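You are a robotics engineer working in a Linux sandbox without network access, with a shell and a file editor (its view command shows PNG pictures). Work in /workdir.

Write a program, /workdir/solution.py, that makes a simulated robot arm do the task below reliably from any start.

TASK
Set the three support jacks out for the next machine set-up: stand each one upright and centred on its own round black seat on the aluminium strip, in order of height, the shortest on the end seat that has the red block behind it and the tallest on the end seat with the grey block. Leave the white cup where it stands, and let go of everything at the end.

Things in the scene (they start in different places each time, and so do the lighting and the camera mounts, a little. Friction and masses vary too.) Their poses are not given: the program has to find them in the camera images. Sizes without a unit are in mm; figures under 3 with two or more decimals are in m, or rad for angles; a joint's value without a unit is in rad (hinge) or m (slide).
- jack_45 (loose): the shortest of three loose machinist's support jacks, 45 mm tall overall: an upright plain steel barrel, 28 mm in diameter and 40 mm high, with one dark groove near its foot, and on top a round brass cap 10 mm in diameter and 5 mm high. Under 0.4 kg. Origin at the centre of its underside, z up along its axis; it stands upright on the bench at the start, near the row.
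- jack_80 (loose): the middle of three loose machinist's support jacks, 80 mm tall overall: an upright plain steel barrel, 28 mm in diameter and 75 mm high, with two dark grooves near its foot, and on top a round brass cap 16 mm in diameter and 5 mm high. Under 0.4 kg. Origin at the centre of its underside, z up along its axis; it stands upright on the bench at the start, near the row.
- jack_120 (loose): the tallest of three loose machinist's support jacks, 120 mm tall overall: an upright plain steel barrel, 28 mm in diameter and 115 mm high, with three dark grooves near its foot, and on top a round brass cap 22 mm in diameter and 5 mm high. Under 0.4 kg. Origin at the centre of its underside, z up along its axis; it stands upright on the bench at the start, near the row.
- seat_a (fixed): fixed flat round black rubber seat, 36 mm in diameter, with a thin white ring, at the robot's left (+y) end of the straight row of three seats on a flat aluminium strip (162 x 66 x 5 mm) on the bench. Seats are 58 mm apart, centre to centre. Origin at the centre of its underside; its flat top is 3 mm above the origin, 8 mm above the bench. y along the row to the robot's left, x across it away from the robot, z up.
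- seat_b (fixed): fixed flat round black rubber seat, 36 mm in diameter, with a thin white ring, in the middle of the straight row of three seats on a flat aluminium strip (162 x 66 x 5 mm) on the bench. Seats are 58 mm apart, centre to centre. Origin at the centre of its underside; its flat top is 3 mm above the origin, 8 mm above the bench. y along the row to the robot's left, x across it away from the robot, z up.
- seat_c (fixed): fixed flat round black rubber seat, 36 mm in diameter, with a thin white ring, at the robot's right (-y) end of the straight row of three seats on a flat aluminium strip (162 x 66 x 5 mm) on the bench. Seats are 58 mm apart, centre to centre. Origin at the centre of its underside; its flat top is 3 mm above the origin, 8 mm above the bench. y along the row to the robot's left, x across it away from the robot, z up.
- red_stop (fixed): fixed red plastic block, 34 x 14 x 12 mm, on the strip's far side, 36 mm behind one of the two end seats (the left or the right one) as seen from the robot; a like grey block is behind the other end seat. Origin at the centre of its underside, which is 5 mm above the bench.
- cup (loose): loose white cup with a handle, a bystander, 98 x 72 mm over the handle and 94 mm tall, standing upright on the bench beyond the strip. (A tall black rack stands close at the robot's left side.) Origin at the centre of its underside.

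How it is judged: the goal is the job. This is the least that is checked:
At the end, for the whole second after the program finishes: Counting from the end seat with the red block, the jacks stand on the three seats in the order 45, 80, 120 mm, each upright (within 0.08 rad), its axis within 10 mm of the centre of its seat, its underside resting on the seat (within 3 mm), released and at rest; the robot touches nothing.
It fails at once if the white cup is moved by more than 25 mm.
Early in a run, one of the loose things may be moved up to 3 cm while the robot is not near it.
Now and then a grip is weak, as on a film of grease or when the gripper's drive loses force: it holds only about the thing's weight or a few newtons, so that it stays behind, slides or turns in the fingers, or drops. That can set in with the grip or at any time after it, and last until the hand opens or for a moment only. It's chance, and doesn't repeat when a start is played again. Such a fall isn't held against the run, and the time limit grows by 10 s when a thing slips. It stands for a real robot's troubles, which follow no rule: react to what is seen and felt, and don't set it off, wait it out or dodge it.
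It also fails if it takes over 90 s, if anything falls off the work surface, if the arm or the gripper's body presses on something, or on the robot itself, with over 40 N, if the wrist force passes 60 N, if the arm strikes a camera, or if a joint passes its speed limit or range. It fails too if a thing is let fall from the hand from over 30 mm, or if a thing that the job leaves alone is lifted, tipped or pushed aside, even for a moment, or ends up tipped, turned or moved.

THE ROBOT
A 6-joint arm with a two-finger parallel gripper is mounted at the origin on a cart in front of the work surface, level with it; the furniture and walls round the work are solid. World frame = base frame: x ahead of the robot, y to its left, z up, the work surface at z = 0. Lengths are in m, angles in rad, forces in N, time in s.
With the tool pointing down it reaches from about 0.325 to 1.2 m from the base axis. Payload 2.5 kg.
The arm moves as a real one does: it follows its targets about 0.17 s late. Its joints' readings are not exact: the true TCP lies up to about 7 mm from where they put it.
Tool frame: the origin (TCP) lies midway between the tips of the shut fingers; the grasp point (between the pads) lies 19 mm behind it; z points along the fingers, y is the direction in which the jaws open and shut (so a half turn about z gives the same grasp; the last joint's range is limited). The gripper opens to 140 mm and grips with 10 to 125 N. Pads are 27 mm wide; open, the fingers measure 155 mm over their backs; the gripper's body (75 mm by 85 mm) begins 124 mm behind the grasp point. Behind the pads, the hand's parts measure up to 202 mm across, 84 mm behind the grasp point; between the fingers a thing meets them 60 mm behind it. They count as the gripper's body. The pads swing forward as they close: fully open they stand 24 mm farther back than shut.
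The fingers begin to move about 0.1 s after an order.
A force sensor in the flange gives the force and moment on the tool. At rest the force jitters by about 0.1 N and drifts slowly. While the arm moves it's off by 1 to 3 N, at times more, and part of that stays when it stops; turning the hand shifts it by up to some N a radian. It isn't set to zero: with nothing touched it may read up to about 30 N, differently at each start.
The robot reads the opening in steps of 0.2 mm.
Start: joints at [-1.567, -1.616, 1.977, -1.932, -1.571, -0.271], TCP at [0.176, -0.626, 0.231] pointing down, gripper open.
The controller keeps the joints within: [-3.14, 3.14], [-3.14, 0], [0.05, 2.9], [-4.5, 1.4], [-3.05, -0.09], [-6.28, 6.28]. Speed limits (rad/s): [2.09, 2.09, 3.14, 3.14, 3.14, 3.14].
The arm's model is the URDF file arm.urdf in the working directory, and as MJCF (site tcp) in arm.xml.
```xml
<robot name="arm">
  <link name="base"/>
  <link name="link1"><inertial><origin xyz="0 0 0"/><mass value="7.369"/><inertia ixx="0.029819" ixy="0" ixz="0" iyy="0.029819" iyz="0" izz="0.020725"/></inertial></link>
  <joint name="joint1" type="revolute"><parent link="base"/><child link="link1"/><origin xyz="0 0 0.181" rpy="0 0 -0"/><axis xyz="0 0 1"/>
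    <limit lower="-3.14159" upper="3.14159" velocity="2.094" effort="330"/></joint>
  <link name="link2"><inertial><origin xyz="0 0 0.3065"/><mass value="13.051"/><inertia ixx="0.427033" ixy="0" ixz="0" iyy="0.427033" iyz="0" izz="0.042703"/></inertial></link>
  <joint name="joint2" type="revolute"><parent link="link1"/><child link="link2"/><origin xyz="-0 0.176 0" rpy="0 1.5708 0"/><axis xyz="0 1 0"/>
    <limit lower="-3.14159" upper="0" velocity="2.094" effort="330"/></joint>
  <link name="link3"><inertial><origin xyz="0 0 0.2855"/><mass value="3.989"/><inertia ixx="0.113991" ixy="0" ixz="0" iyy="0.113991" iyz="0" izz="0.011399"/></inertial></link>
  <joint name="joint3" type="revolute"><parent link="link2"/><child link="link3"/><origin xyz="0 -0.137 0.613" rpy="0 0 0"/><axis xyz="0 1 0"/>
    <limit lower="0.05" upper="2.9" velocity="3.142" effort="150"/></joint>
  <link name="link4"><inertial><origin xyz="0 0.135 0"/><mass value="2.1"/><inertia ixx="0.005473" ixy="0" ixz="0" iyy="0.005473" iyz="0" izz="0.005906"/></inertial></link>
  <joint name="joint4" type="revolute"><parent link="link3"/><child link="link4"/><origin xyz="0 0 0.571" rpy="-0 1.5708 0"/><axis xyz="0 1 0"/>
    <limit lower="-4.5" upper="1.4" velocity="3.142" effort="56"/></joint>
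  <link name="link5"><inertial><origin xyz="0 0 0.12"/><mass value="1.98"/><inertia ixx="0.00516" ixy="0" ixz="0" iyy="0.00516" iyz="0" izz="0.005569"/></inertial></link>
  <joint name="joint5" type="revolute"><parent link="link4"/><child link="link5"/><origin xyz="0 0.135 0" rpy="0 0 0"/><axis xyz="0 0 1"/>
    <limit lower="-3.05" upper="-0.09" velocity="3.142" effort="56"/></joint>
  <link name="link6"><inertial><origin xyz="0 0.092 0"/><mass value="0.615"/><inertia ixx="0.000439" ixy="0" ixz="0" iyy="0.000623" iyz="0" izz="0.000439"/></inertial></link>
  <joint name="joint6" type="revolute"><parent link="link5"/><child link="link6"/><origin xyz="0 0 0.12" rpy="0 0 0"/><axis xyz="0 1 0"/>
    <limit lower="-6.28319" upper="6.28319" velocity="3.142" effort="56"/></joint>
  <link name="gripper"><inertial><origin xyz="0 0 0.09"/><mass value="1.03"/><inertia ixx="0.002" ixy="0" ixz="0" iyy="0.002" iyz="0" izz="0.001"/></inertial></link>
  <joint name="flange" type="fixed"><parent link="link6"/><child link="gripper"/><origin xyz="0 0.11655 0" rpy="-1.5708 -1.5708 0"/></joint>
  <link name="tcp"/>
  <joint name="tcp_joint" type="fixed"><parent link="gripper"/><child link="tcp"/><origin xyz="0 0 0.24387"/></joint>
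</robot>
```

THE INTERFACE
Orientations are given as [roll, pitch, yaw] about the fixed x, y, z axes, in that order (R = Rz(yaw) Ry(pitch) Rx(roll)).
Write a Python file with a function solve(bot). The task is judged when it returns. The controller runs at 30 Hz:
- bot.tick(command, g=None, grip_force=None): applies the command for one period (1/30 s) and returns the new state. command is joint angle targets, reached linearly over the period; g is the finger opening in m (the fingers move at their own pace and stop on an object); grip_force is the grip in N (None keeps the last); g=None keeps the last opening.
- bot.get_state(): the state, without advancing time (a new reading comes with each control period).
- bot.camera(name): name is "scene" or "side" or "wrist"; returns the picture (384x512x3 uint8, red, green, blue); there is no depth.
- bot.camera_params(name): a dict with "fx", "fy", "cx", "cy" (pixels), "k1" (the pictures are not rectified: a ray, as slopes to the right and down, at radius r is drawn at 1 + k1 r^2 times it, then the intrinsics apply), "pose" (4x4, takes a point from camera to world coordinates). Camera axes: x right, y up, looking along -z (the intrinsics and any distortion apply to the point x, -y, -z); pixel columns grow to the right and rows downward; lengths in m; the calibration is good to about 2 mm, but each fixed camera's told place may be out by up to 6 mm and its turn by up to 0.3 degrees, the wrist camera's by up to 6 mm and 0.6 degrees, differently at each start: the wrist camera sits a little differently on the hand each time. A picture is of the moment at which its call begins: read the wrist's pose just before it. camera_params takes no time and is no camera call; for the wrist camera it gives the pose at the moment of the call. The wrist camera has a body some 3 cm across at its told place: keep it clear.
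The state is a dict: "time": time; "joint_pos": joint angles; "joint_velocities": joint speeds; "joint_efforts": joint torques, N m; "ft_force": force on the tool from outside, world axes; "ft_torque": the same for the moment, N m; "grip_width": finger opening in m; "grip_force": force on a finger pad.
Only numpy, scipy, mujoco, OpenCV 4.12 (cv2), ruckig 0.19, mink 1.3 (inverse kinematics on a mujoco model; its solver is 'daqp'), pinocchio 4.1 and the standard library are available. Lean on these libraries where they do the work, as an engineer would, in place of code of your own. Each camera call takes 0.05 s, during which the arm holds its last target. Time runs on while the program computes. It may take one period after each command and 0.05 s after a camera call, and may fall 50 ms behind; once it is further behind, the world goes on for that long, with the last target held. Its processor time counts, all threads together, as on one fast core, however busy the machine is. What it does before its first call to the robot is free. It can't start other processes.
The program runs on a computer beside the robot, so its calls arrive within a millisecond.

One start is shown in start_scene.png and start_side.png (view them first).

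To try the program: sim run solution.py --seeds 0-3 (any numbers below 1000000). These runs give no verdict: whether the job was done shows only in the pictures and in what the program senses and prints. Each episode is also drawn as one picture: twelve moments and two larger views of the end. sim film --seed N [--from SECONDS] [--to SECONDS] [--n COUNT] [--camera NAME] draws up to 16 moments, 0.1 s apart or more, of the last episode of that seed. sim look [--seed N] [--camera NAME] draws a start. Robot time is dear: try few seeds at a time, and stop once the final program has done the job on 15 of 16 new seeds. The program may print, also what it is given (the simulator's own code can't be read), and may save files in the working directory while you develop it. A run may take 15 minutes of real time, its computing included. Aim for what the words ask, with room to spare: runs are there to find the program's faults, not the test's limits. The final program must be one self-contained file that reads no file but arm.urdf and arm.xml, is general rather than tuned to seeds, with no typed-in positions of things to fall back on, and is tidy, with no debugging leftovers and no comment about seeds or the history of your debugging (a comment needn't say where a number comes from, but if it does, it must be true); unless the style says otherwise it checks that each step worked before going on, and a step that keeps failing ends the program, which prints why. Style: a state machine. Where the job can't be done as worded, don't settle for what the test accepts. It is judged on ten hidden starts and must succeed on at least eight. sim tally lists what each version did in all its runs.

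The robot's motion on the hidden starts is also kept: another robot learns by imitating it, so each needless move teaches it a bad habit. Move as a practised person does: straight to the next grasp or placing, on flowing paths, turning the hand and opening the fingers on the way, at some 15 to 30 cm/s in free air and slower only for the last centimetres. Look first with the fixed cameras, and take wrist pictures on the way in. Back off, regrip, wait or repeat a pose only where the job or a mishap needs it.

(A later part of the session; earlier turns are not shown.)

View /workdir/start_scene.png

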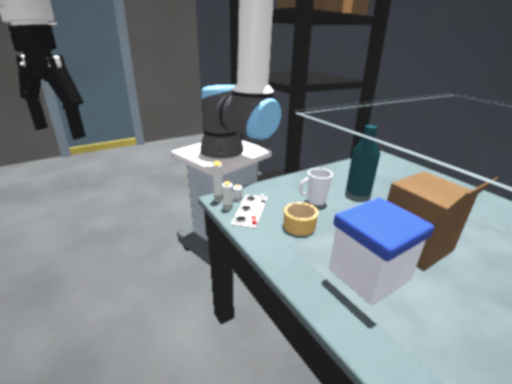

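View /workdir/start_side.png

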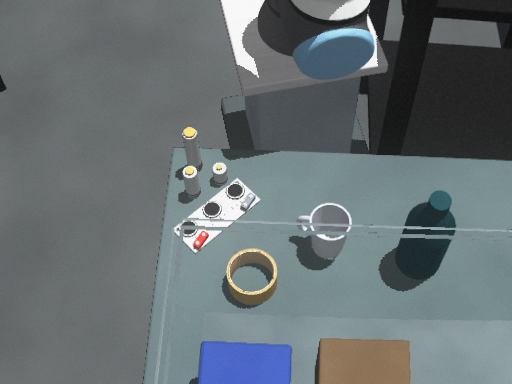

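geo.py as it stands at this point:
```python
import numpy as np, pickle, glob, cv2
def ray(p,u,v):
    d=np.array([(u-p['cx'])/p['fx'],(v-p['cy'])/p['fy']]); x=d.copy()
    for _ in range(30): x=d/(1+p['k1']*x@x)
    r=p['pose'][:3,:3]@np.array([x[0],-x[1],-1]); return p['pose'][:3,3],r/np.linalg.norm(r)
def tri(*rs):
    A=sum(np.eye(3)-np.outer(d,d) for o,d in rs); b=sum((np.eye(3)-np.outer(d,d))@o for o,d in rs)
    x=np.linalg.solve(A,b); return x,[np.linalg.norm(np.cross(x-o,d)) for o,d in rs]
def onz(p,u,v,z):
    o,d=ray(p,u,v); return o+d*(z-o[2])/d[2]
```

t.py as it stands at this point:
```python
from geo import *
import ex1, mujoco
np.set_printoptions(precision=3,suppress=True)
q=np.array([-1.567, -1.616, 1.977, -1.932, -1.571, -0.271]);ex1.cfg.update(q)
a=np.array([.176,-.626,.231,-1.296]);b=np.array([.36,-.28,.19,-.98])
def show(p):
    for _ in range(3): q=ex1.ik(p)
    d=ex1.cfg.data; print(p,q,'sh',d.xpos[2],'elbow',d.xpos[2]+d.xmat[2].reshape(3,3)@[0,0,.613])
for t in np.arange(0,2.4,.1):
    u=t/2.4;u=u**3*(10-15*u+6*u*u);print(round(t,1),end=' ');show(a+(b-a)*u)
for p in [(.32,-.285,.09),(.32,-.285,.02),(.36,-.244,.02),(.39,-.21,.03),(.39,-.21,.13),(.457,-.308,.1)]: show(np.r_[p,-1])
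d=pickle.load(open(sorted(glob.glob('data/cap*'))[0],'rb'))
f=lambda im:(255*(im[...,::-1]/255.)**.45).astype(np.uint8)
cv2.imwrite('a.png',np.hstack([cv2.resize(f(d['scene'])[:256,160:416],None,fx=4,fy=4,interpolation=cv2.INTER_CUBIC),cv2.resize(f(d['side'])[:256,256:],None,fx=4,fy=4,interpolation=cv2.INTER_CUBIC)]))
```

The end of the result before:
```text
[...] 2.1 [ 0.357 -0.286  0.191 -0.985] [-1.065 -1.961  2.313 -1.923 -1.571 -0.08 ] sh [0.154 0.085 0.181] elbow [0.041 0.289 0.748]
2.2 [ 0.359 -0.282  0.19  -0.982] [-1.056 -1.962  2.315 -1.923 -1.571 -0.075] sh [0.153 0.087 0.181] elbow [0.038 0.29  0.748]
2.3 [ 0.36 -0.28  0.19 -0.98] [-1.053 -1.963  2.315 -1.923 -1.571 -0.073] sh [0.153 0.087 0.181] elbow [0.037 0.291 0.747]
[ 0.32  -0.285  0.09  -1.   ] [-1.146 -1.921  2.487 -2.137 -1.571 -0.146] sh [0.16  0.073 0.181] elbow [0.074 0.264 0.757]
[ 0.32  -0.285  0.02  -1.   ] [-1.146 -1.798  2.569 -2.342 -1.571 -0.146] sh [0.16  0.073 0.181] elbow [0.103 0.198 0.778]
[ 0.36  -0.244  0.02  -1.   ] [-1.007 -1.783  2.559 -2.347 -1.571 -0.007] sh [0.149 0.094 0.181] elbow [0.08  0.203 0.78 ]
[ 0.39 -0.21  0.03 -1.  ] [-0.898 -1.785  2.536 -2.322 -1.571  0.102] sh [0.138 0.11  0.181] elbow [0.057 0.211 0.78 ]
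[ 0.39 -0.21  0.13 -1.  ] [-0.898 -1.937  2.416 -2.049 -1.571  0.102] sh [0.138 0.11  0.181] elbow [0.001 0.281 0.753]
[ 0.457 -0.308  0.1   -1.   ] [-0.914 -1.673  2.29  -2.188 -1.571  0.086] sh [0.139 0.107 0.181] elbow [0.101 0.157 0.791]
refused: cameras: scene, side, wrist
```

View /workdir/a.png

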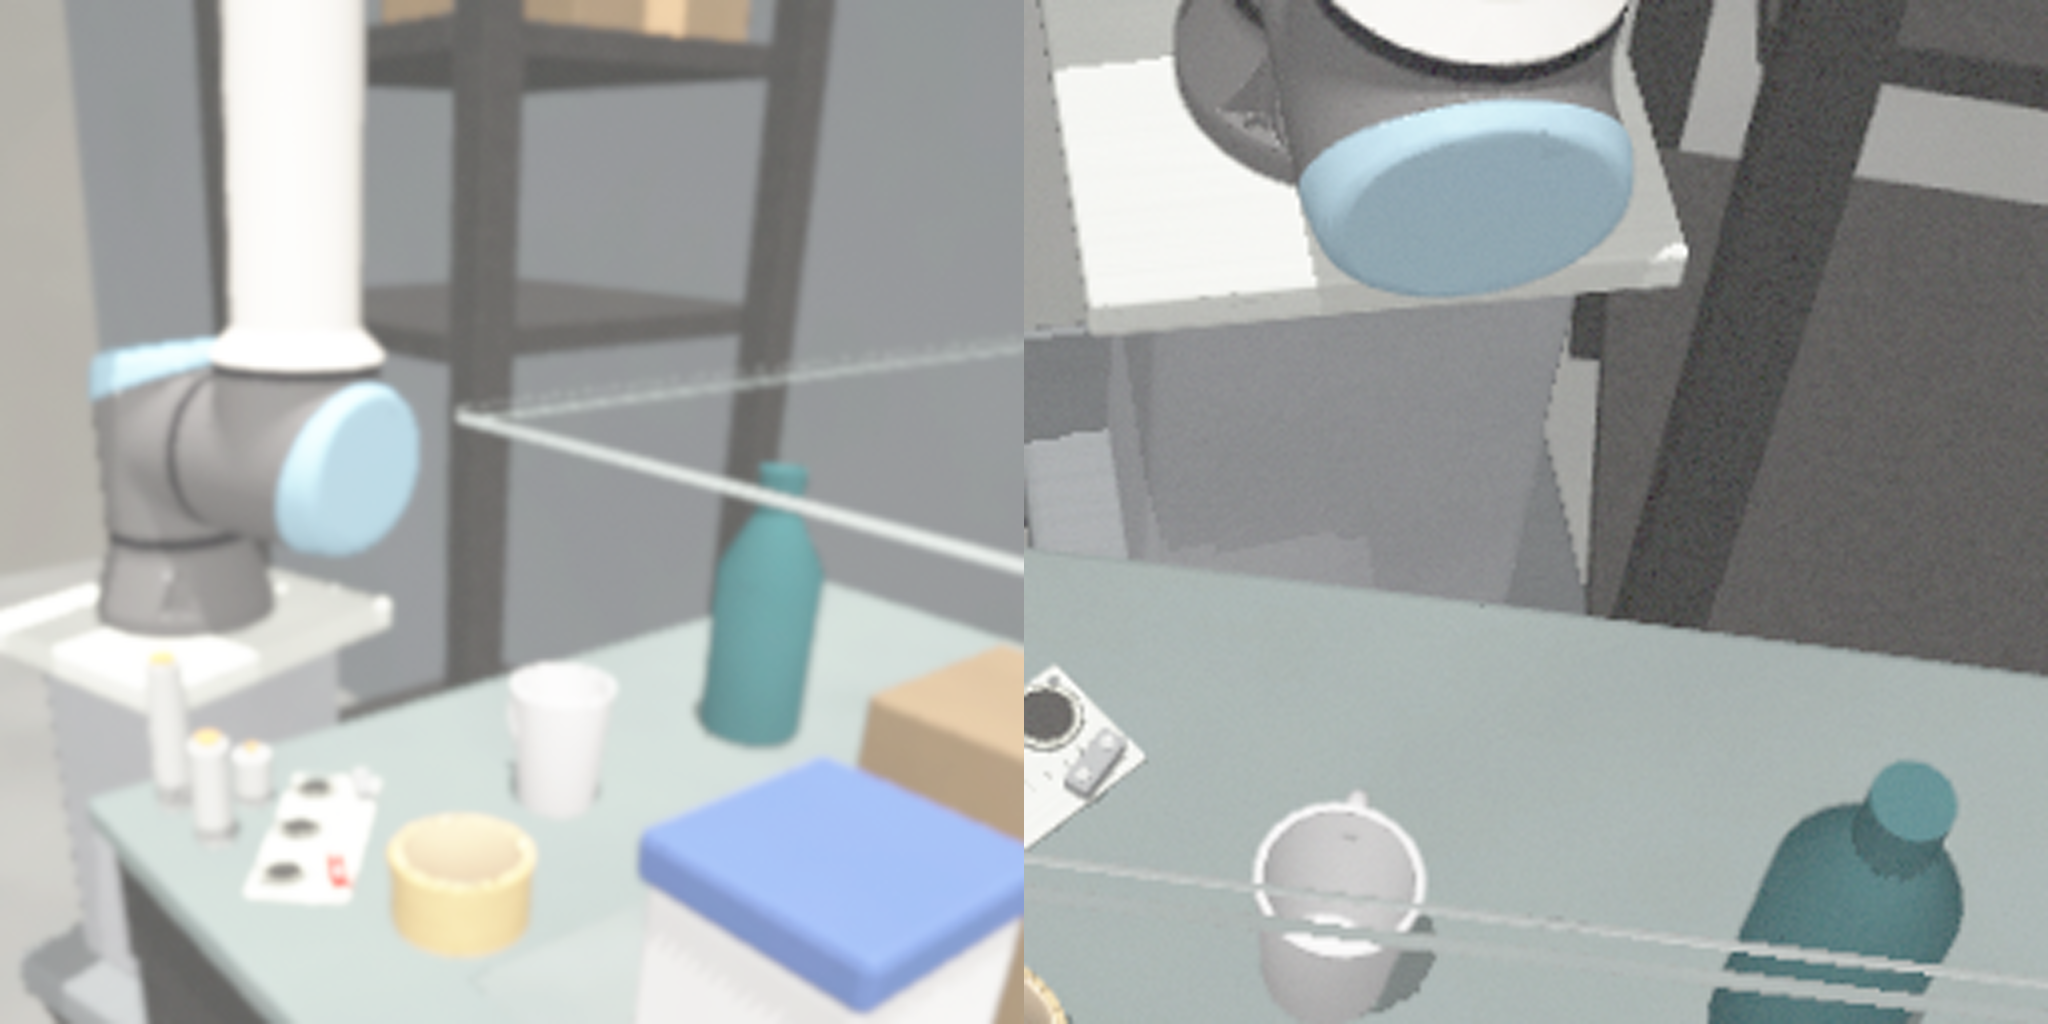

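```bash
cd /workdir; cat > t.py <<'E'
from geo import *
np.set_printoptions(precision=3,suppress=True)
d=pickle.load(open(sorted(glob.glob('data/cap*'))[0],'rb'))
S,D=d['scene_p'],d['side_p']
s=lambda u,v:ray(S,160+u/4-.4,v/4-.4); e=lambda u,v:ray(D,256+(u-1024)/4-.4,v/4-.4)
def xy(a,b):
    t=np.linalg.solve(np.c_[a[1][:2],-b[1][:2]],(b[0]-a[0])[:2]);return a[0]+t[0]*a[1],b[0]+t[1]*b[1]
for a in [(452,300),(512,300),(455,50),(523,50)]:
  for b in [(1615,600),(1760,80),(1712,620),(1880,90)]: print(a,b,*xy(s(*a),e(*b)))
def at(r,i,v): return r[0]+r[1]*(v-r[0][i])/r[1][i]
for p in [(455,362),(455,335),(455,95),(455,55)]:print(p,at(s(*p),1,.21))
for z in (.23,.24,.25,.26): print(z,[at(s(*p),2,z) for p in [(450,335),(372,315),(745,305),(520,282),(372,290)]])
for z in (.53,.55,.57): print(z,[at(s(*p),2,z) for p in [(450,95),(372,82),(770,75),(525,90)]])
for z in (-.25,-.2,-.15,-.1): print(z,[at(e(*p),2,z) for p in [(1590,600),(1605,295),(1680,150),(2047,205)]])
E
python t.py
```

```text
(452, 300) (1615, 600) [0.26  0.118 0.316] [ 0.26   0.118 -0.165]
(452, 300) (1760, 80) [0.259 0.12  0.316] [0.259 0.12  0.26 ]
(452, 300) (1712, 620) [0.175 0.228 0.303] [ 0.175  0.228 -0.344]
(452, 300) (1880, 90) [0.178 0.224 0.304] [0.178 0.224 0.154]
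(512, 300) (1615, 600) [0.359 0.07  0.326] [0.359 0.07  0.   ]
(512, 300) (1760, 80) [0.358 0.072 0.326] [0.358 0.072 0.374]
(512, 300) (1712, 620) [0.296 0.16  0.316] [ 0.296  0.16  -0.137]
(512, 300) (1880, 90) [0.298 0.157 0.316] [0.298 0.157 0.294]
(455, 50) (1615, 600) [0.258 0.119 0.514] [ 0.258  0.119 -0.168]
(455, 50) (1760, 80) [0.257 0.121 0.514] [0.257 0.121 0.257]
(455, 50) (1712, 620) [0.172 0.23  0.526] [ 0.172  0.23  -0.348]
(455, 50) (1880, 90) [0.175 0.225 0.526] [0.175 0.225 0.152]
(523, 50) (1615, 600) [0.362 0.069 0.505] [0.362 0.069 0.005]
(523, 50) (1760, 80) [0.36  0.071 0.506] [0.36  0.071 0.377]
(523, 50) (1712, 620) [0.299 0.158 0.515] [ 0.299  0.158 -0.131]
(523, 50) (1880, 90) [0.301 0.155 0.515] [0.301 0.155 0.298]
(455, 362) [0.194 0.21  0.247]
(455, 335) [0.193 0.21  0.273]
(455, 95) [0.188 0.21  0.487]
(455, 55) [0.188 0.21  0.52 ]
0.23 [array([-0.029,  0.488,  0.23 ]), array([-0.262,  0.6  ,  0.23 ]), array([0.076, 1.134, 0.23 ]), array([-0.435,  1.227,  0.23 ]), array([-0.533,  0.907,  0.23 ])]
0.24 [array([0.022, 0.422, 0.24 ]), array([-0.198,  0.528,  0.24 ]), array([0.121, 1.034, 0.24 ]), array([-0.362,  1.122,  0.24 ]), array([-0.455,  0.819,  0.24 ])]
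0.25 [array([0.073, 0.357, 0.25 ]), array([-0.134,  0.456,  0.25 ]), array([0.167, 0.934, 0.25 ]), array([-0.289,  1.017,  0.25 ]), array([-0.377,  0.73 ,  0.25 ])]
0.26 [array([0.124, 0.291, 0.26 ]), array([-0.071,  0.384,  0.26 ]), array([0.213, 0.834, 0.26 ]), array([-0.217,  0.912,  0.26 ]), array([-0.299,  0.642,  0.26 ])]
0.53 [array([-0.29 ,  0.814,  0.53 ]), array([-0.202,  0.536,  0.53 ]), array([0.279, 0.688, 0.53 ]), array([-0.131,  0.783,  0.53 ])]
0.55 [array([-0.51 ,  1.096,  0.55 ]), array([-0.406,  0.768,  0.55 ]), array([0.161, 0.947, 0.55 ]), array([-0.323,  1.059,  0.55 ])]
0.57 [array([-0.73 ,  1.377,  0.57 ]), array([-0.611,  1.   ,  0.57 ]), array([0.043, 1.205, 0.57 ]), array([-0.515,  1.335,  0.57 ])]
-0.25 [array([ 0.208,  0.128, -0.25 ]), array([-0.013,  0.186, -0.25 ]), array([-0.127,  0.264, -0.25 ]), array([-0.061,  0.506, -0.25 ])]
-0.2 [array([ 0.238,  0.114, -0.2  ]), array([ 0.024,  0.17 , -0.2  ]), array([-0.086,  0.245, -0.2  ]), array([-0.022,  0.479, -0.2  ])]
-0.15 [array([ 0.267,  0.1  , -0.15 ]), array([ 0.062,  0.154, -0.15 ]), array([-0.044,  0.227, -0.15 ]), array([ 0.017,  0.452, -0.15 ])]
-0.1 [array([ 0.297,  0.086, -0.1  ]), array([ 0.099,  0.138, -0.1  ]), array([-0.003,  0.208, -0.1  ]), array([ 0.056,  0.425, -0.1  ])]
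```

```bash
cd /workdir; cat > ex2.py <<'E'
import numpy as np, pickle, time, mujoco, mink
from scipy.spatial.transform import Rotation as Ro, Slerp
m=mujoco.MjModel.from_xml_path('arm.xml'); cfg=mink.Configuration(m)
task=mink.FrameTask('tcp','site',1.,1.)
def ik(p,R):
    task.set_target(mink.SE3.from_rotation_and_translation(mink.SO3.from_matrix(R),p))
    for _ in range(3): cfg.integrate_inplace(mink.solve_ik(cfg,[task],1.,'daqp',1e-9),1.)
    return cfg.q.copy()
def aim(p,t):
    z=np.subtract(t,p);z/=np.linalg.norm(z);x=np.array([0,0,1.])-z*z[2];x/=np.linalg.norm(x)
    return np.c_[x,np.cross(z,x),z]
def plan():
    q0=np.array([-1.567, -1.616, 1.977, -1.932, -1.571, -0.271]);cfg.update(q0)
    T=cfg.get_transform_frame_to_world('tcp','site').as_matrix();p,R=T[:3,3],T[:3,:3];Q=[q0]
    for p1,t in [((.33,-.5,.2),(.42,-.25,0.)),((.40,-.5,.42),(.2,.2,.45)),((.42,-.52,.7),(.2,.2,.9)),((.0,-.55,.6),(0.05,.2,.7)),((-.3,-.5,.5),(0.1,.15,.5))]:
        R1=aim(p1,t);sl=Slerp([0,1],Ro.from_matrix([R,R1]));p1=np.array(p1)
        for u in np.linspace(0,1,20): q=ik(p+(p1-p)*u,sl(u).as_matrix())
        Q.append(q);p,R=p1,R1
    return Q
def solve(bot):
    Q=plan();P=[]
    for a,b in zip(Q,Q[1:]):
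        for i in range(1,76):
            u=min(i/60,1);bot.tick(a+(b-a)*u**3*(10-15*u+6*u*u))
        for n in ['wrist','scene']: P.append(dict(n=n,s=bot.get_state(),p=bot.camera_params(n),im=bot.camera(n)))
        pickle.dump(P,open('data/ex2.pkl','wb'))
if __name__=='__main__':
    np.set_printoptions(precision=3,suppress=True)
    for q in plan():
        cfg.update(q);d=cfg.data;n=np.array([.259,.966,0]);print(q,d.xpos[2]@n,(d.xpos[2]+d.xmat[2].reshape(3,3)@[0,0,.613])@n,d.xpos[4:7].ravel())
E
python ex2.py
```

```text
[-1.567 -1.616  1.977 -1.932 -1.571 -0.271] 0.04622910626589045 0.07295810802463289 [ 0.041 -0.506  0.592  0.176 -0.506  0.592  0.176 -0.626  0.592]
[-1.496 -1.243  1.7   -1.147 -1.238 -2.879] 0.05820412182337303 -0.1281775600134902 [ 0.092 -0.705  0.509  0.227 -0.695  0.509  0.232 -0.771  0.417]
[-1.216 -0.835  1.029 -0.153 -1.495 -3.145] 0.10178859706716593 -0.23401460843309901 [ 0.374 -0.898  0.525  0.501 -0.851  0.525  0.499 -0.846  0.405]
[-1.197 -0.717  0.47   0.507 -1.496 -3.162] 0.1045521022534524 -0.26716580289343056 [ 0.407 -0.931  0.723  0.533 -0.882  0.723  0.522 -0.853  0.607]
[-1.79  -0.992  1.032  0.094 -1.722 -3.121] 0.0075070520623970825 -0.32762913393764315 [-0.159 -0.893  0.671 -0.027 -0.922  0.671 -0.024 -0.906  0.552]
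[-2.301 -0.945  1.046 -0.101 -1.749 -3.142] -0.07944066055968493 -0.400052877861818 [-0.589 -0.717  0.62  -0.489 -0.807  0.62  -0.489 -0.807  0.5  ]
```

```bash
cd /workdir; sim run ex2.py --seeds 5; python -c "
from geo import *
P=pickle.load(open('data/ex2.pkl','rb'))
f=lambda im:(255*(im[...,::-1]/255.)**.5).astype(np.uint8)
W=[cv2.resize(f(p['im']),None,fx=1.5,fy=1.5) for p in P if p['n']=='wrist']+[cv2.resize(f(P[1]['im']),None,fx=1.5,fy=1.5)]
cv2.imwrite('a.png',np.vstack([np.hstack(W[i:i+2]) for i in (0,2,4)]))
"
```

View /workdir/a.png

```text
seed 5: stopped at 8.63 s: the arm or the gripper's body pressed on something with over 40 N (8.63 s)
  peaks (forces smoothed over 0.04 s; joint_speed as a share of its limit): {'wrist_N': 47.89, 'joint_speed': 0.76}
seed 5 drawn, picture: /workdir/pics/film_6_5.png
1 run
Traceback (most recent call last):
  File "<string>", line 6, in <module>
    cv2.imwrite('a.png',np.vstack([np.hstack(W[i:i+2]) for i in (0,2,4)]))
                                   ~~~~~~~~~^^^^^^^^^^
ValueError: need at least one array to concatenate
```

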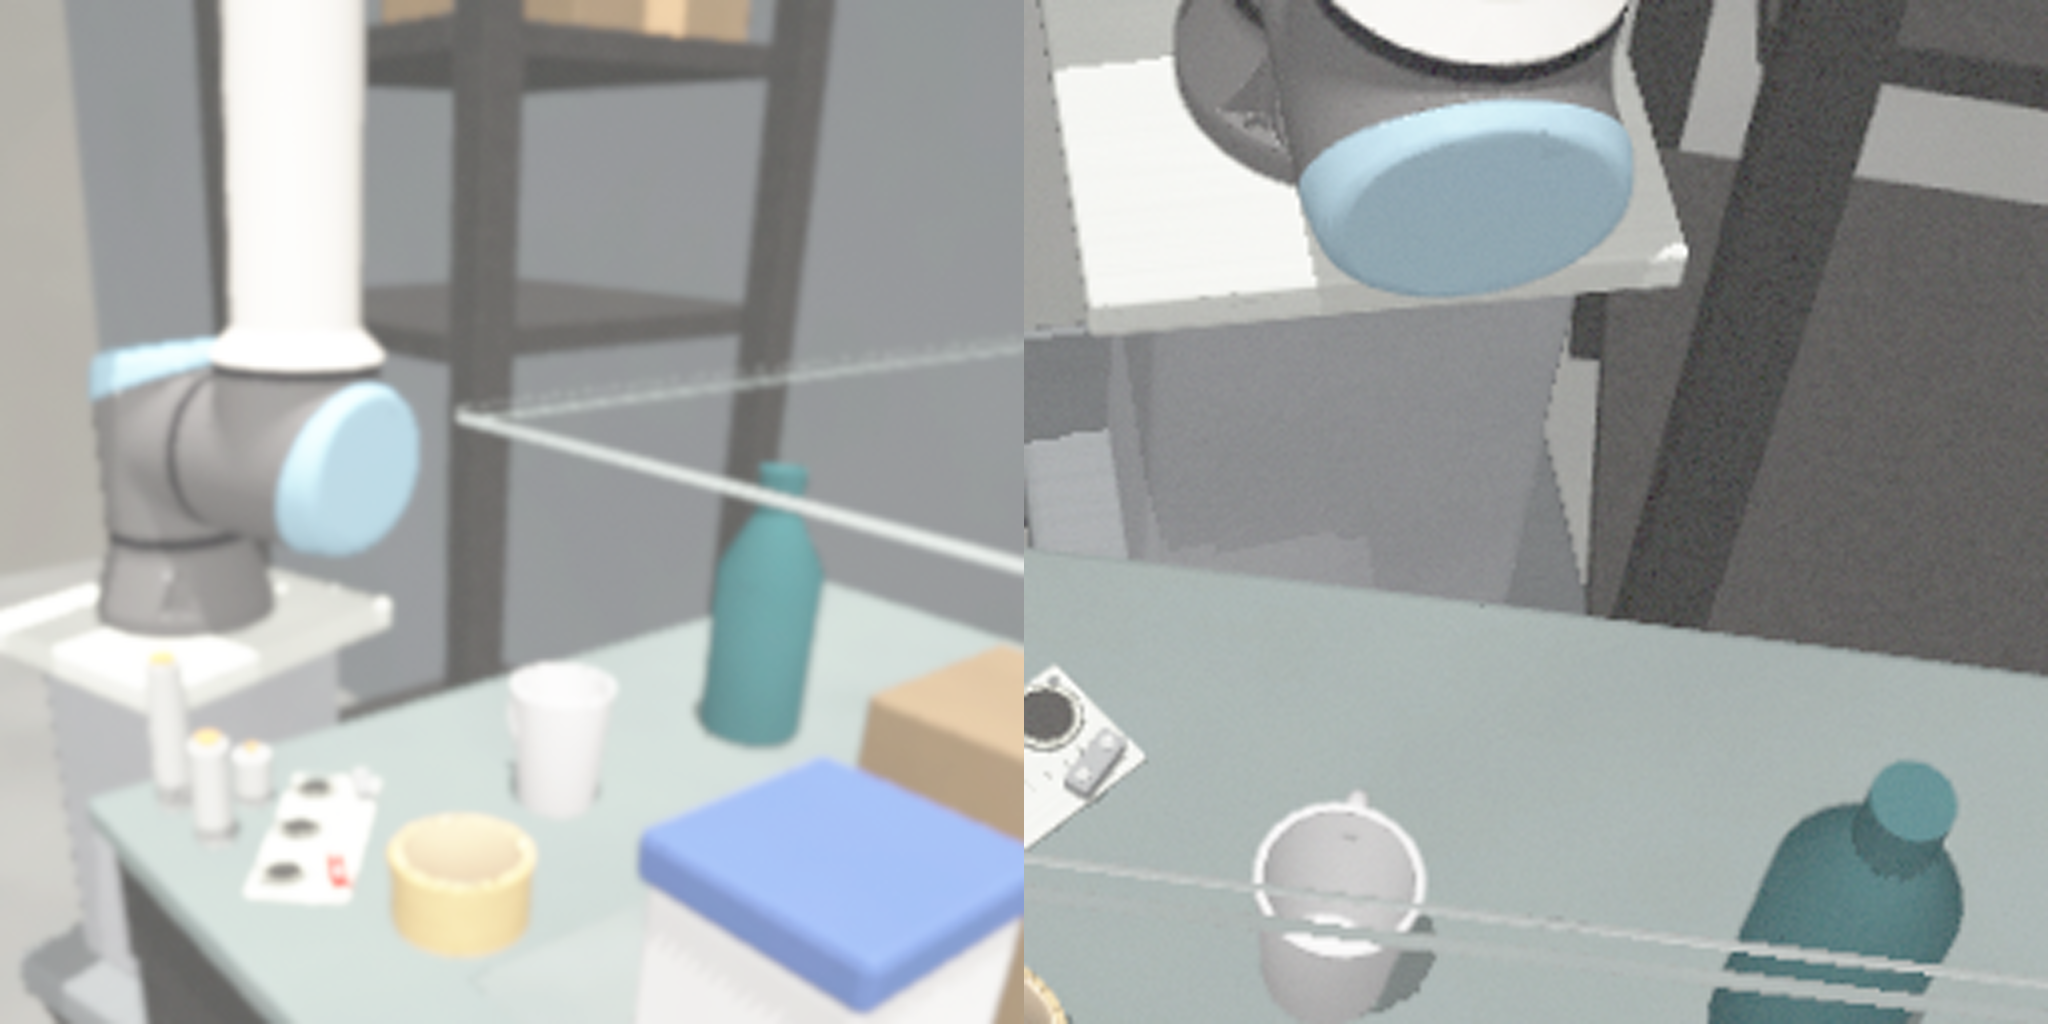

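```bash
cd /workdir; python -c "
from geo import *
P=pickle.load(open('data/ex2.pkl','rb'))
f=lambda im:(255*(im[...,::-1]/255.)**.5).astype(np.uint8)
W=[cv2.resize(f(p['im']),None,fx=2,fy=2) for p in P if p['n']=='wrist']+[cv2.resize(f(P[1]['im']),None,fx=2,fy=2)]
cv2.imwrite('a.png',np.vstack([np.hstack(W[i:i+2]) for i in (0,2)]))
"
```

View /workdir/a.png

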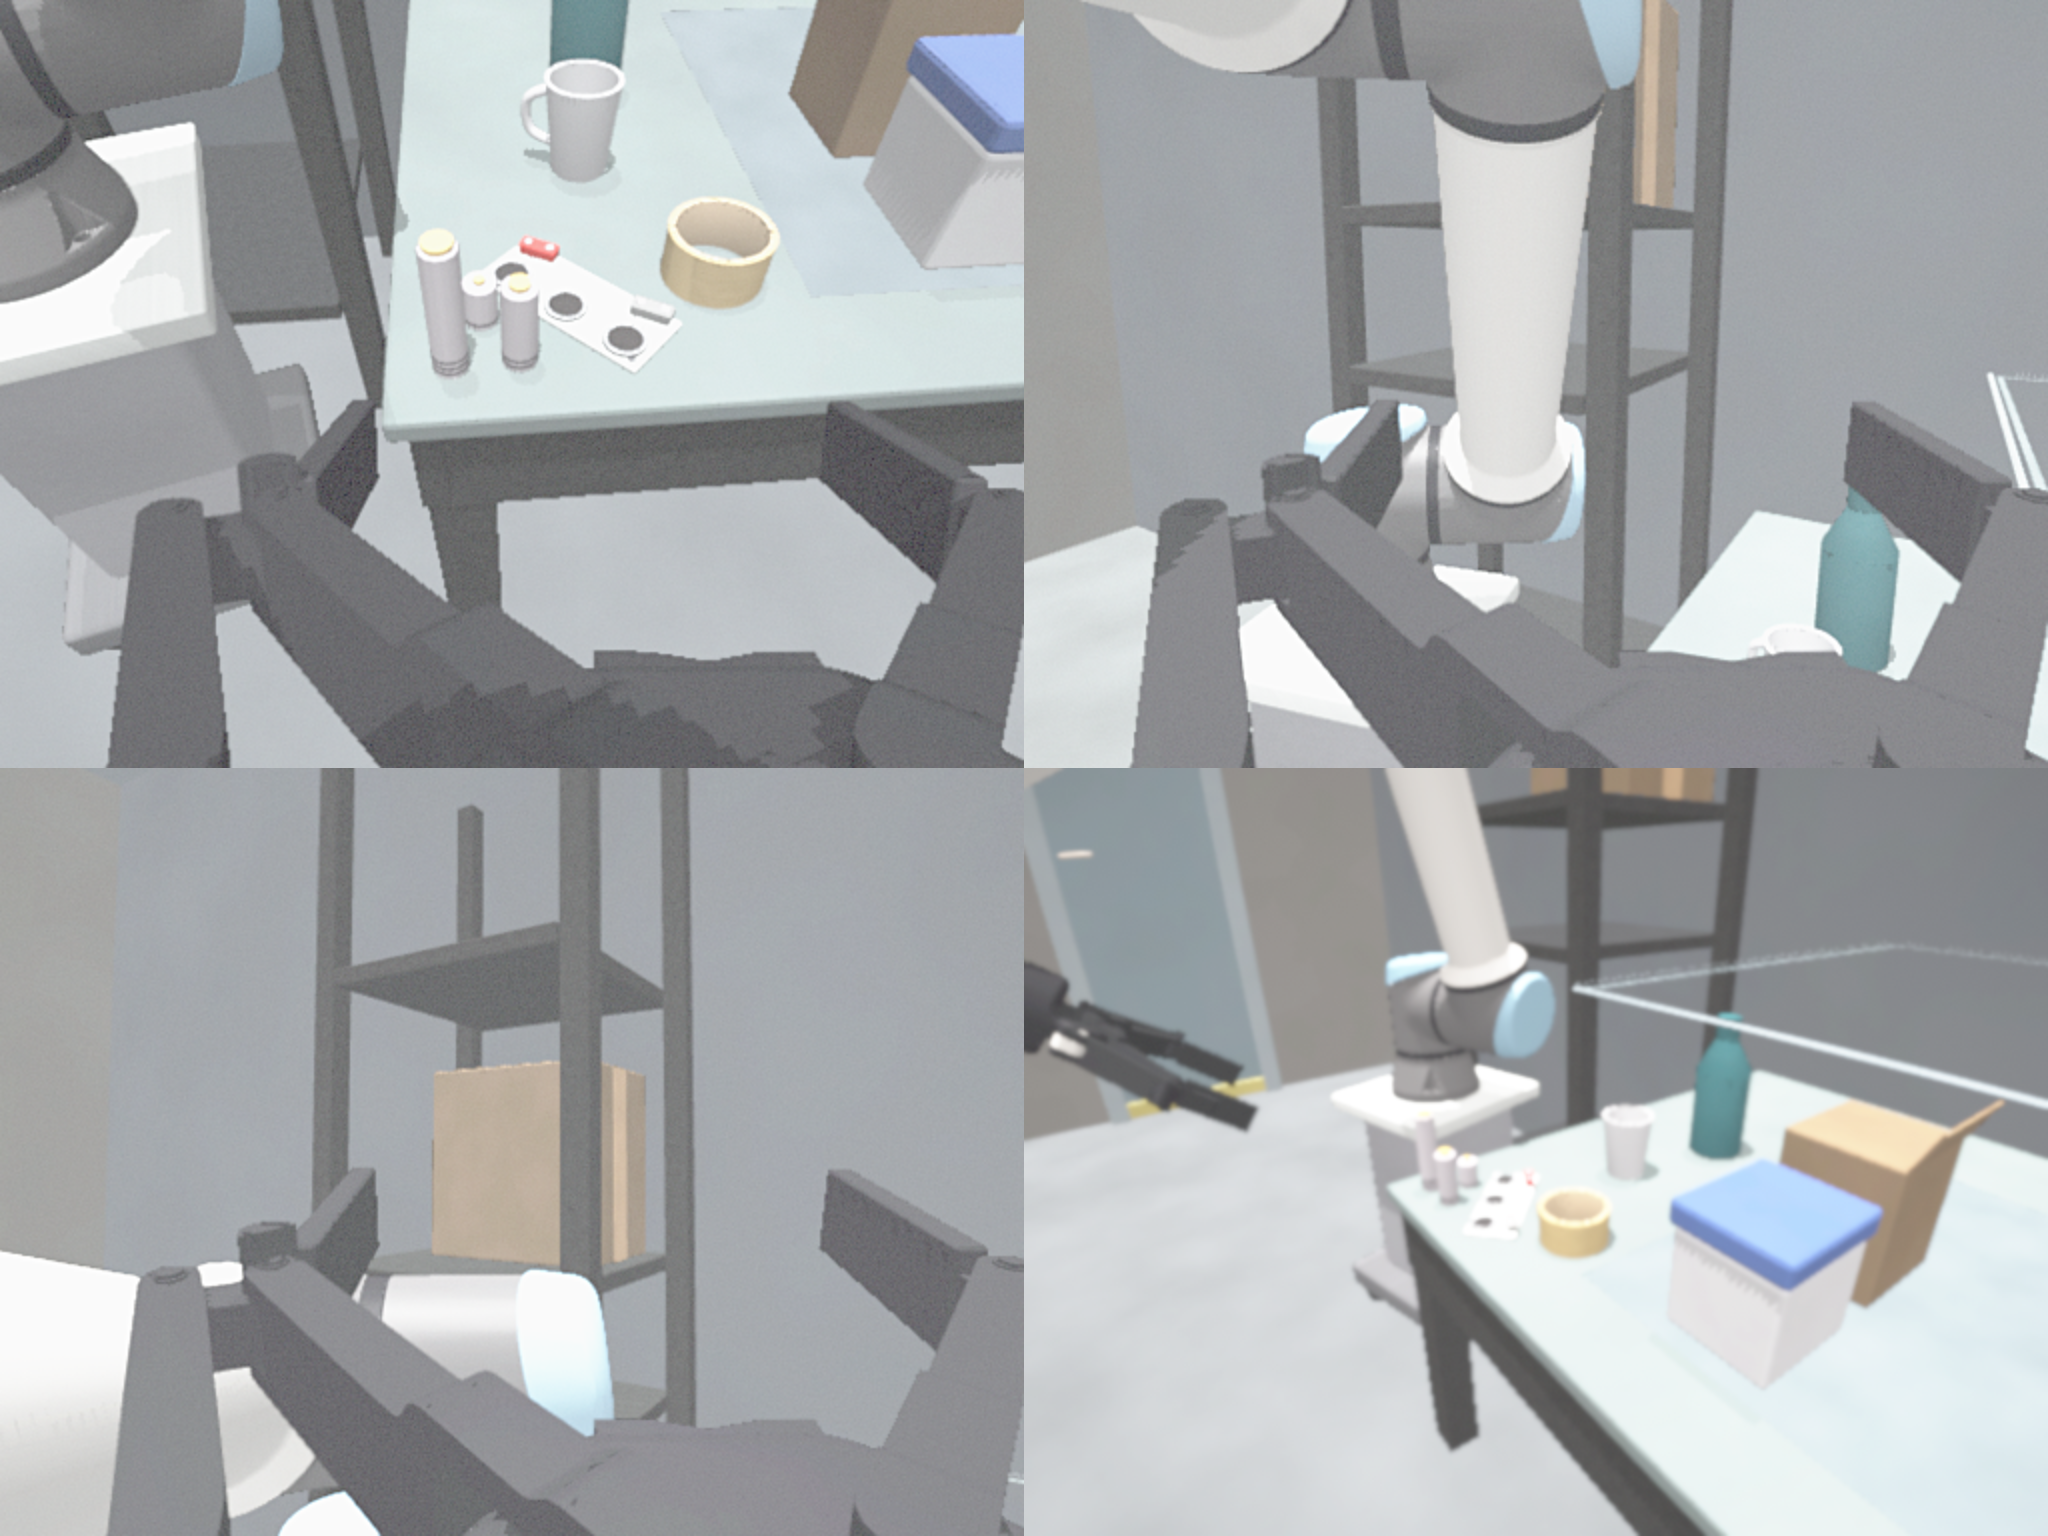

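```bash
cd /workdir; cat > t.py <<'E'
from geo import *
np.set_printoptions(precision=3,suppress=True)
P=pickle.load(open('data/ex2.pkl','rb'))
w1=lambda u,v:ray(P[0]['p'],u/2-.25,v/2-.25)
w2=lambda u,v:ray(P[2]['p'],(u-1024)/2-.25,v/2-.25)
w3=lambda u,v:ray(P[4]['p'],u/2-.25,(v-768)/2-.25)
sc=lambda u,v:ray(P[1]['p'],(u-1024)/2-.25,(v-768)/2-.25)
def xy(a,b):
    t=np.linalg.solve(np.c_[a[1][:2],-b[1][:2]],(b[0]-a[0])[:2]);return a[0]+t[0]*a[1],b[0]+t[1]*b[1]
n=np.array([.259,.966,0])
print('near post L',*xy(w2(1587,300),sc(1567,900)));print('near post R',*xy(w2(1630,300),sc(1598,900)))
print('far right',*xy(w2(1706,300),sc(1733,860)))
print('near post w1',*xy(w1(300,100),sc(1582,900)))
print('shelf mid',*tri(w2(1588,225),sc(1567,820)),*tri(w2(1693,215),sc(1727,812),w3(666,1263)))
print('shelf low',*tri(w2(1586,400),sc(1567,955)))
print('shelf mid back',*tri(w2(1343,213),sc(1480,822)))
def pl(r,c): return r[0]+r[1]*(c-n@r[0])/(n@r[1])
for c in (.18,.22):
  print(c,[pl(r,c) for r in (w3(557,922),w3(557,950),w3(335,980),w3(318,980),w2(1588,200),w2(1588,228),w2(1586,390),w2(1586,413),w2(1350,370))])
print('pane',*tri(w2(1990,375),sc(1575,988)))
print(onz(P[0]['p'],385/2,425/2,0),onz(P[0]['p'],410/2,0,0),onz(P[0]['p'],512,385/2,0))
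E
python t.py
```

```text
near post L [0.257 0.119 0.416] [0.257 0.119 0.37 ]
near post R [0.309 0.14  0.415] [0.309 0.14  0.37 ]
far right [0.388 0.505 0.389] [0.388 0.505 0.436]
near post w1 [0.274 0.14  0.013] [0.274 0.14  0.369]
shelf mid [0.256 0.122 0.502] [np.float64(0.006606888357244225), np.float64(0.006606888357244232)] [0.36  0.517 0.531] [np.float64(0.005401191920800311), np.float64(0.003912510484943416), np.float64(0.0015333802243987775)]
shelf low [0.256 0.123 0.28 ] [np.float64(0.004313579291441203), np.float64(0.00431357929144127)]
shelf mid back [-0.315  0.481  0.544] [np.float64(0.0026247740928655385), np.float64(0.002624774092865422)]
0.18 [array([0.254, 0.118, 1.035]), array([0.254, 0.118, 0.997]), array([-0.154,  0.228,  1.017]), array([-0.194,  0.238,  1.023]), array([0.257, 0.117, 0.539]), array([0.258, 0.117, 0.505]), array([0.257, 0.117, 0.299]), array([0.258, 0.117, 0.268]), array([-0.158,  0.229,  0.284])]
0.22 [array([0.243, 0.163, 1.052]), array([0.243, 0.163, 1.012]), array([-0.186,  0.277,  1.033]), array([-0.228,  0.289,  1.039]), array([0.248, 0.161, 0.542]), array([0.248, 0.161, 0.506]), array([0.248, 0.161, 0.289]), array([0.248, 0.161, 0.257]), array([-0.19 ,  0.279,  0.274])]
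pane [ 0.588 -0.289  0.363] [np.float64(0.0488488438234328), np.float64(0.048848843823432755)]
[ 0.268 -0.321  0.   ] [ 0.464  0.399 -0.   ] [ 0.729 -0.449  0.   ]
```

```bash
cd /workdir; cat > t.py <<'E'
import ex2, numpy as np
np.set_printoptions(precision=0,suppress=True,linewidth=200)
def Rot(az,t):
    h=np.array([np.cos(az),np.sin(az),0]);z=-h*np.sin(t)-np.array([0,0,np.cos(t)]);x=-h*np.cos(t)+np.array([0,0,np.sin(t)])
    return np.c_[x,np.cross(z,x),z]
n=np.array([.259,.966,0])
azs=np.arange(-160,-29,10)
for p in [(.392,-.21,.03),(.392,-.21,.12),(.32,-.285,.03),(.32,-.285,.14),(.36,-.235,.10),(.457,-.308,.1)]:
  print(p,azs)
  for t in (20,30,35,40,45,50,60):
    o=[];Q=[]
    for az in azs:
        ex2.cfg.update(np.array([-1.496,-1.243,1.7,-1.147,-1.238,-2.879]))
        for _ in range(4):q=ex2.ik(np.array(p),Rot(np.radians(az),np.radians(t)))
        d=ex2.cfg.data;a=d.xpos[2];u=d.xmat[2].reshape(3,3)[:,2]
        o.append(1000*(.12-max((a+u*s)@n for s in (.09,.35))));Q.append(np.degrees(q[0]))
    print(t,np.array(o),np.array(Q))
E
python t.py
```

```text
(0.392, -0.21, 0.03) [-160 -150 -140 -130 -120 -110 -100  -90  -80  -70  -60  -50  -40  -30]
20 [-77. -67. -57. -48. -40. -33. -28. -24. -22. -21. -22. -23. -26. -30.] [-70. -70. -69. -68. -66. -64. -62. -60. -58. -56. -53. -51. -49. -46.]
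30 [-70. -52. -36. -22. -11.  -3.   3.   4.  -1.  -6. -12. -17. -22. -27.] [-80. -79. -77. -75. -72. -69. -66. -63. -60. -57. -54. -51. -48. -45.]
35 [-61. -38. -20.  -5.   7.  15.  15.  10.   4.  -2.  -8. -14. -20. -26.] [-85. -83. -81. -78. -74. -71. -68. -64. -61. -58. -54. -51. -47. -44.]
40 [-46. -21.  -1.  15.  26.  29.  23.  16.  10.   3.  -4. -11. -18. -24.] [-90. -87. -84. -80. -77. -73. -69. -66. -62. -58. -54. -51. -47. -44.]
45 [-27.   1.  22.  37.  43.  37.  30.  23.  15.   7.  -0.  -8. -15. -22.] [-94. -90. -87. -83. -79. -75. -71. -66. -62. -59. -55. -51. -47. -43.]
50 [ -1.  27.  46.  59.  52.  45.  37.  29.  20.  12.   3.  -5. -13. -21.] [-98. -94. -89. -85. -80. -76. -72. -67. -63. -59. -55. -51. -47. -43.]
60 [ 66.  88.  88.  79.  70.  60.  50.  40.  30.  20.  10.   0.  -9. -18.] [-104.  -98.  -93.  -88.  -83.  -78.  -73.  -69.  -64.  -59.  -55.  -51.  -46.  -42.]
(0.392, -0.21, 0.12) [-160 -150 -140 -130 -120 -110 -100  -90  -80  -70  -60  -50  -40  -30]
20 [-121. -109.  -97.  -86.  -76.  -67.  -60.  -54.  -50.  -48.  -46.  -46.  -47.  -49.] [-70. -70. -69. -68. -66. -64. -62. -60. -58. -56. -53. -51. -49. -46.]
30 [-122. -101.  -82.  -65.  -51.  -40.  -31.  -25.  -21.  -20.  -20.  -23.  -27.  -32.] [-80. -79. -77. -75. -72. -69. -66. -63. -60. -57. -54. -51. -48. -45.]
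35 [-117.  -92.  -70.  -51.  -36.  -24.  -15.   -9.   -6.   -8.  -14.  -19.  -25.  -30.] [-85. -83. -81. -78. -74. -71. -68. -64. -61. -58. -54. -51. -47. -44.]
40 [-108.  -79.  -54.  -34.  -18.   -6.    3.    8.    2.   -4.  -10.  -16.  -23.  -28.] [-90. -87. -84. -80. -77. -73. -69. -66. -62. -58. -54. -51. -47. -44.]
45 [-94. -62. -36. -15.   1.  13.  20.  14.   8.   1.  -6. -13. -20. -27.] [-94. -90. -87. -83. -79. -75. -71. -66. -62. -59. -55. -51. -47. -43.]
50 [-75. -41. -14.   6.  22.  33.  27.  20.  13.   5.  -3. -10. -18. -25.] [-98. -94. -89. -85. -80. -76. -72. -67. -63. -59. -55. -51. -47. -43.]
60 [-24.   9.  35.  53.  57.  49.  40.  32.  23.  13.   4.  -5. -13. -22.] [-104.  -98.  -93.  -88.  -83.  -78.  -73.  -69.  -64.  -59.  -55.  -51.  -46.  -42.]
(0.32, -0.285, 0.03) [-160 -150 -140 -130 -120 -110 -100  -90  -80  -70  -60  -50  -40  -30]
20 [-49. -37. -27. -18. -11.  -5.  -2.   0.   1.   0.  -2.  -5.  -9. -14.] [-85. -84. -82. -80. -78. -76. -74. -72. -69. -67. -64. -62. -60. -58.]
30 [-24.  -7.   7.  19.  27.  33.  36.  30.  24.  17.  10.   4.  -3.  -9.] [-94. -92. -89. -86. -83. -80. -77. -73. -70. -67. -64. -61. -58. -55.]
35 [-6. 13. 28. 40. 48. 50. 44. 36. 29. 22. 14.  6. -1. -8.] [-98. -95. -92. -88. -85. -81. -78. -74. -71. -67. -64. -60. -57. -54.]
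40 [17. 36. 51. 62. 66. 58. 51. 43. 34. 26. 17.  9.  1. -7.] [-102.  -98.  -94.  -90.  -86.  -83.  -79.  -75.  -71.  -67.  -64.  -60.  -56.  -53.]
45 [42. 61. 76. 82. 75. 66. 58. 49. 40. 30. 21. 12.  3. -6.] [-105. -101.  -96.  -92.  -88.  -84.  -80.  -75.  -71.  -67.  -63.  -60.  -56.  -52.]
50 [ 71.  89. 100.  92.  83.  74.  65.  55.  45.  35.  25.  15.   5.  -4.] [-108. -103.  -98.  -94.  -89.  -85.  -80.  -76.  -72.  -67.  -63.  -59.  -55.  -51.]
60 [134. 131. 121. 110.  99.  88.  77.  66.  54.  43.  31.  20.  10.  -1.] [-112. -107. -101.  -96.  -91.  -86.  -81.  -77.  -72.  -68.  -63.  -59.  -55.  -50.]
(0.32, -0.285, 0.14) [-160 -150 -140 -130 -120 -110 -100  -90  -80  -70  -60  -50  -40  -30]
20 [-101.  -88.  -76.  -66.  -57.  -50.  -44.  -40.  -38.  -37.  -38.  -40.  -43.  -46.] [-85. -84. -82. -80. -78. -76. -74. -72. -69. -67. -64. -62. -60. -58.]
30 [-83. -64. -47. -33. -22. -14.  -8.  -4.  -3.  -4.  -6. -10. -16. -22.] [-94. -92. -89. -86. -83. -80. -77. -73. -70. -67. -64. -61. -58. -55.]
35 [-68. -47. -29. -14.  -3.   6.  12.  15.  15.  12.   5.  -2.  -9. -15.] [-98. -95. -92. -88. -85. -81. -78. -74. -71. -67. -64. -60. -57. -54.]
40 [-51. -28.  -9.   6.  18.  27.  32.  32.  25.  17.   9.   1.  -7. -14.] [-102.  -98.  -94.  -90.  -86.  -83.  -79.  -75.  -71.  -67.  -64.  -60.  -56.  -53.]
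45 [-30.  -7.  13.  28.  40.  47.  46.  38.  30.  21.  13.   4.  -4. -12.] [-105. -101.  -96.  -92.  -88.  -84.  -80.  -75.  -71.  -67.  -63.  -60.  -56.  -52.]
50 [ -7.  17.  36.  51.  62.  61.  53.  44.  35.  26.  16.   7.  -2. -11.] [-108. -103.  -98.  -94.  -89.  -85.  -80.  -76.  -72.  -67.  -63.  -59.  -55.  -51.]
60 [46. 68. 85. 94. 85. 75. 66. 55. 45. 34. 23. 13.  3. -7.] [-112. -107. -101.  -96.  -91.  -86.  -81.  -77.  -72.  -68.  -63.  -59.  -55.  -50.]
(0.36, -0.235, 0.1) [-160 -150 -140 -130 -120 -110 -100  -90  -80  -70  -60  -50  -40  -30]
20 [-112.  -99.  -86.  -75.  -65.  -57.  -50.  -45.  -42.  -40.  -40.  -41.  -42.  -45.] [-77. -76. -75. -73. -71. -69. -67. -65. -63. -60. -58. -55. -53. -51.]
30 [-103.  -82.  -64.  -48.  -35.  -25.  -17.  -12.  -10.   -9.  -11.  -15.  -20.  -26.] [-87. -85. -82. -80. -77. -74. -71. -68. -64. -61. -58. -55. -52. -49.]
35 [-93. -69. -48. -30. -16.  -6.   1.   5.   7.   1.  -5. -12. -18. -24.] [-92. -89. -86. -83. -79. -76. -72. -69. -65. -62. -58. -55. -51. -48.]
40 [-78. -51. -29. -10.   4.  14.  20.  19.  13.   5.  -2.  -9. -16. -22.] [-96. -92. -89. -85. -81. -77. -73. -70. -66. -62. -58. -54. -51. -47.]
45 [-59. -30.  -7.  11.  25.  34.  33.  26.  18.  10.   2.  -6. -13. -21.] [-100.  -96.  -91.  -87.  -83.  -79.  -74.  -70.  -66.  -62.  -58.  -54.  -50.  -47.]
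50 [-36.  -6.  17.  34.  47.  48.  40.  32.  23.  15.   6.  -3. -11. -19.] [-103.  -98.  -94.  -89.  -84.  -80.  -75.  -71.  -67.  -62.  -58.  -54.  -50.  -46.]
60 [ 22.  50.  70.  81.  72.  63.  53.  43.  33.  23.  13.   3.  -6. -15.] [-109. -103.  -97.  -92.  -87.  -82.  -77.  -72.  -67.  -63.  -58.  -54.  -50.  -45.]
(0.457, -0.308, 0.1) [-160 -150 -140 -130 -120 -110 -100  -90  -80  -70  -60  -50  -40  -30]
20 [-42. -33. -25. -18. -12.  -6.  -2.  -4.  -7.  -9. -13. -16. -19. -22.] [-67. -67. -66. -65. -64. -63. -61. -59. -58. -56. -54. -52. -50. -48.]
30 [-32. -19.  -7.   4.  13.  13.  11.   7.   3.  -1.  -6. -10. -15. -20.] [-74. -73. -72. -71. -69. -67. -64. -62. -59. -57. -54. -52. -49. -47.]
35 [-24.  -8.   6.  18.  23.  20.  17.  13.   8.   3.  -2.  -8. -13. -19.] [-77. -76. -75. -73. -71. -68. -66. -63. -60. -57. -55. -52. -49. -46.]
40 [-13.   4.  20.  33.  30.  27.  23.  18.  13.   7.   1.  -5. -11. -17.] [-81. -79. -77. -75. -73. -70. -67. -64. -61. -58. -55. -52. -49. -46.]
45 [ -0.  19.  36.  41.  38.  34.  29.  24.  18.  11.   5.  -2.  -9. -16.] [-84. -82. -80. -77. -74. -71. -68. -65. -62. -58. -55. -52. -48. -45.]
50 [ 15.  36.  51.  49.  45.  41.  35.  29.  22.  15.   8.   0.  -7. -14.] [-87. -84. -82. -79. -76. -72. -69. -66. -62. -59. -55. -52. -48. -45.]
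60 [ 54.  71.  68.  65.  59.  53.  46.  39.  31.  23.  14.   5.  -3. -11.] [-91. -88. -85. -82. -78. -74. -70. -67. -63. -59. -55. -51. -48. -44.]
```

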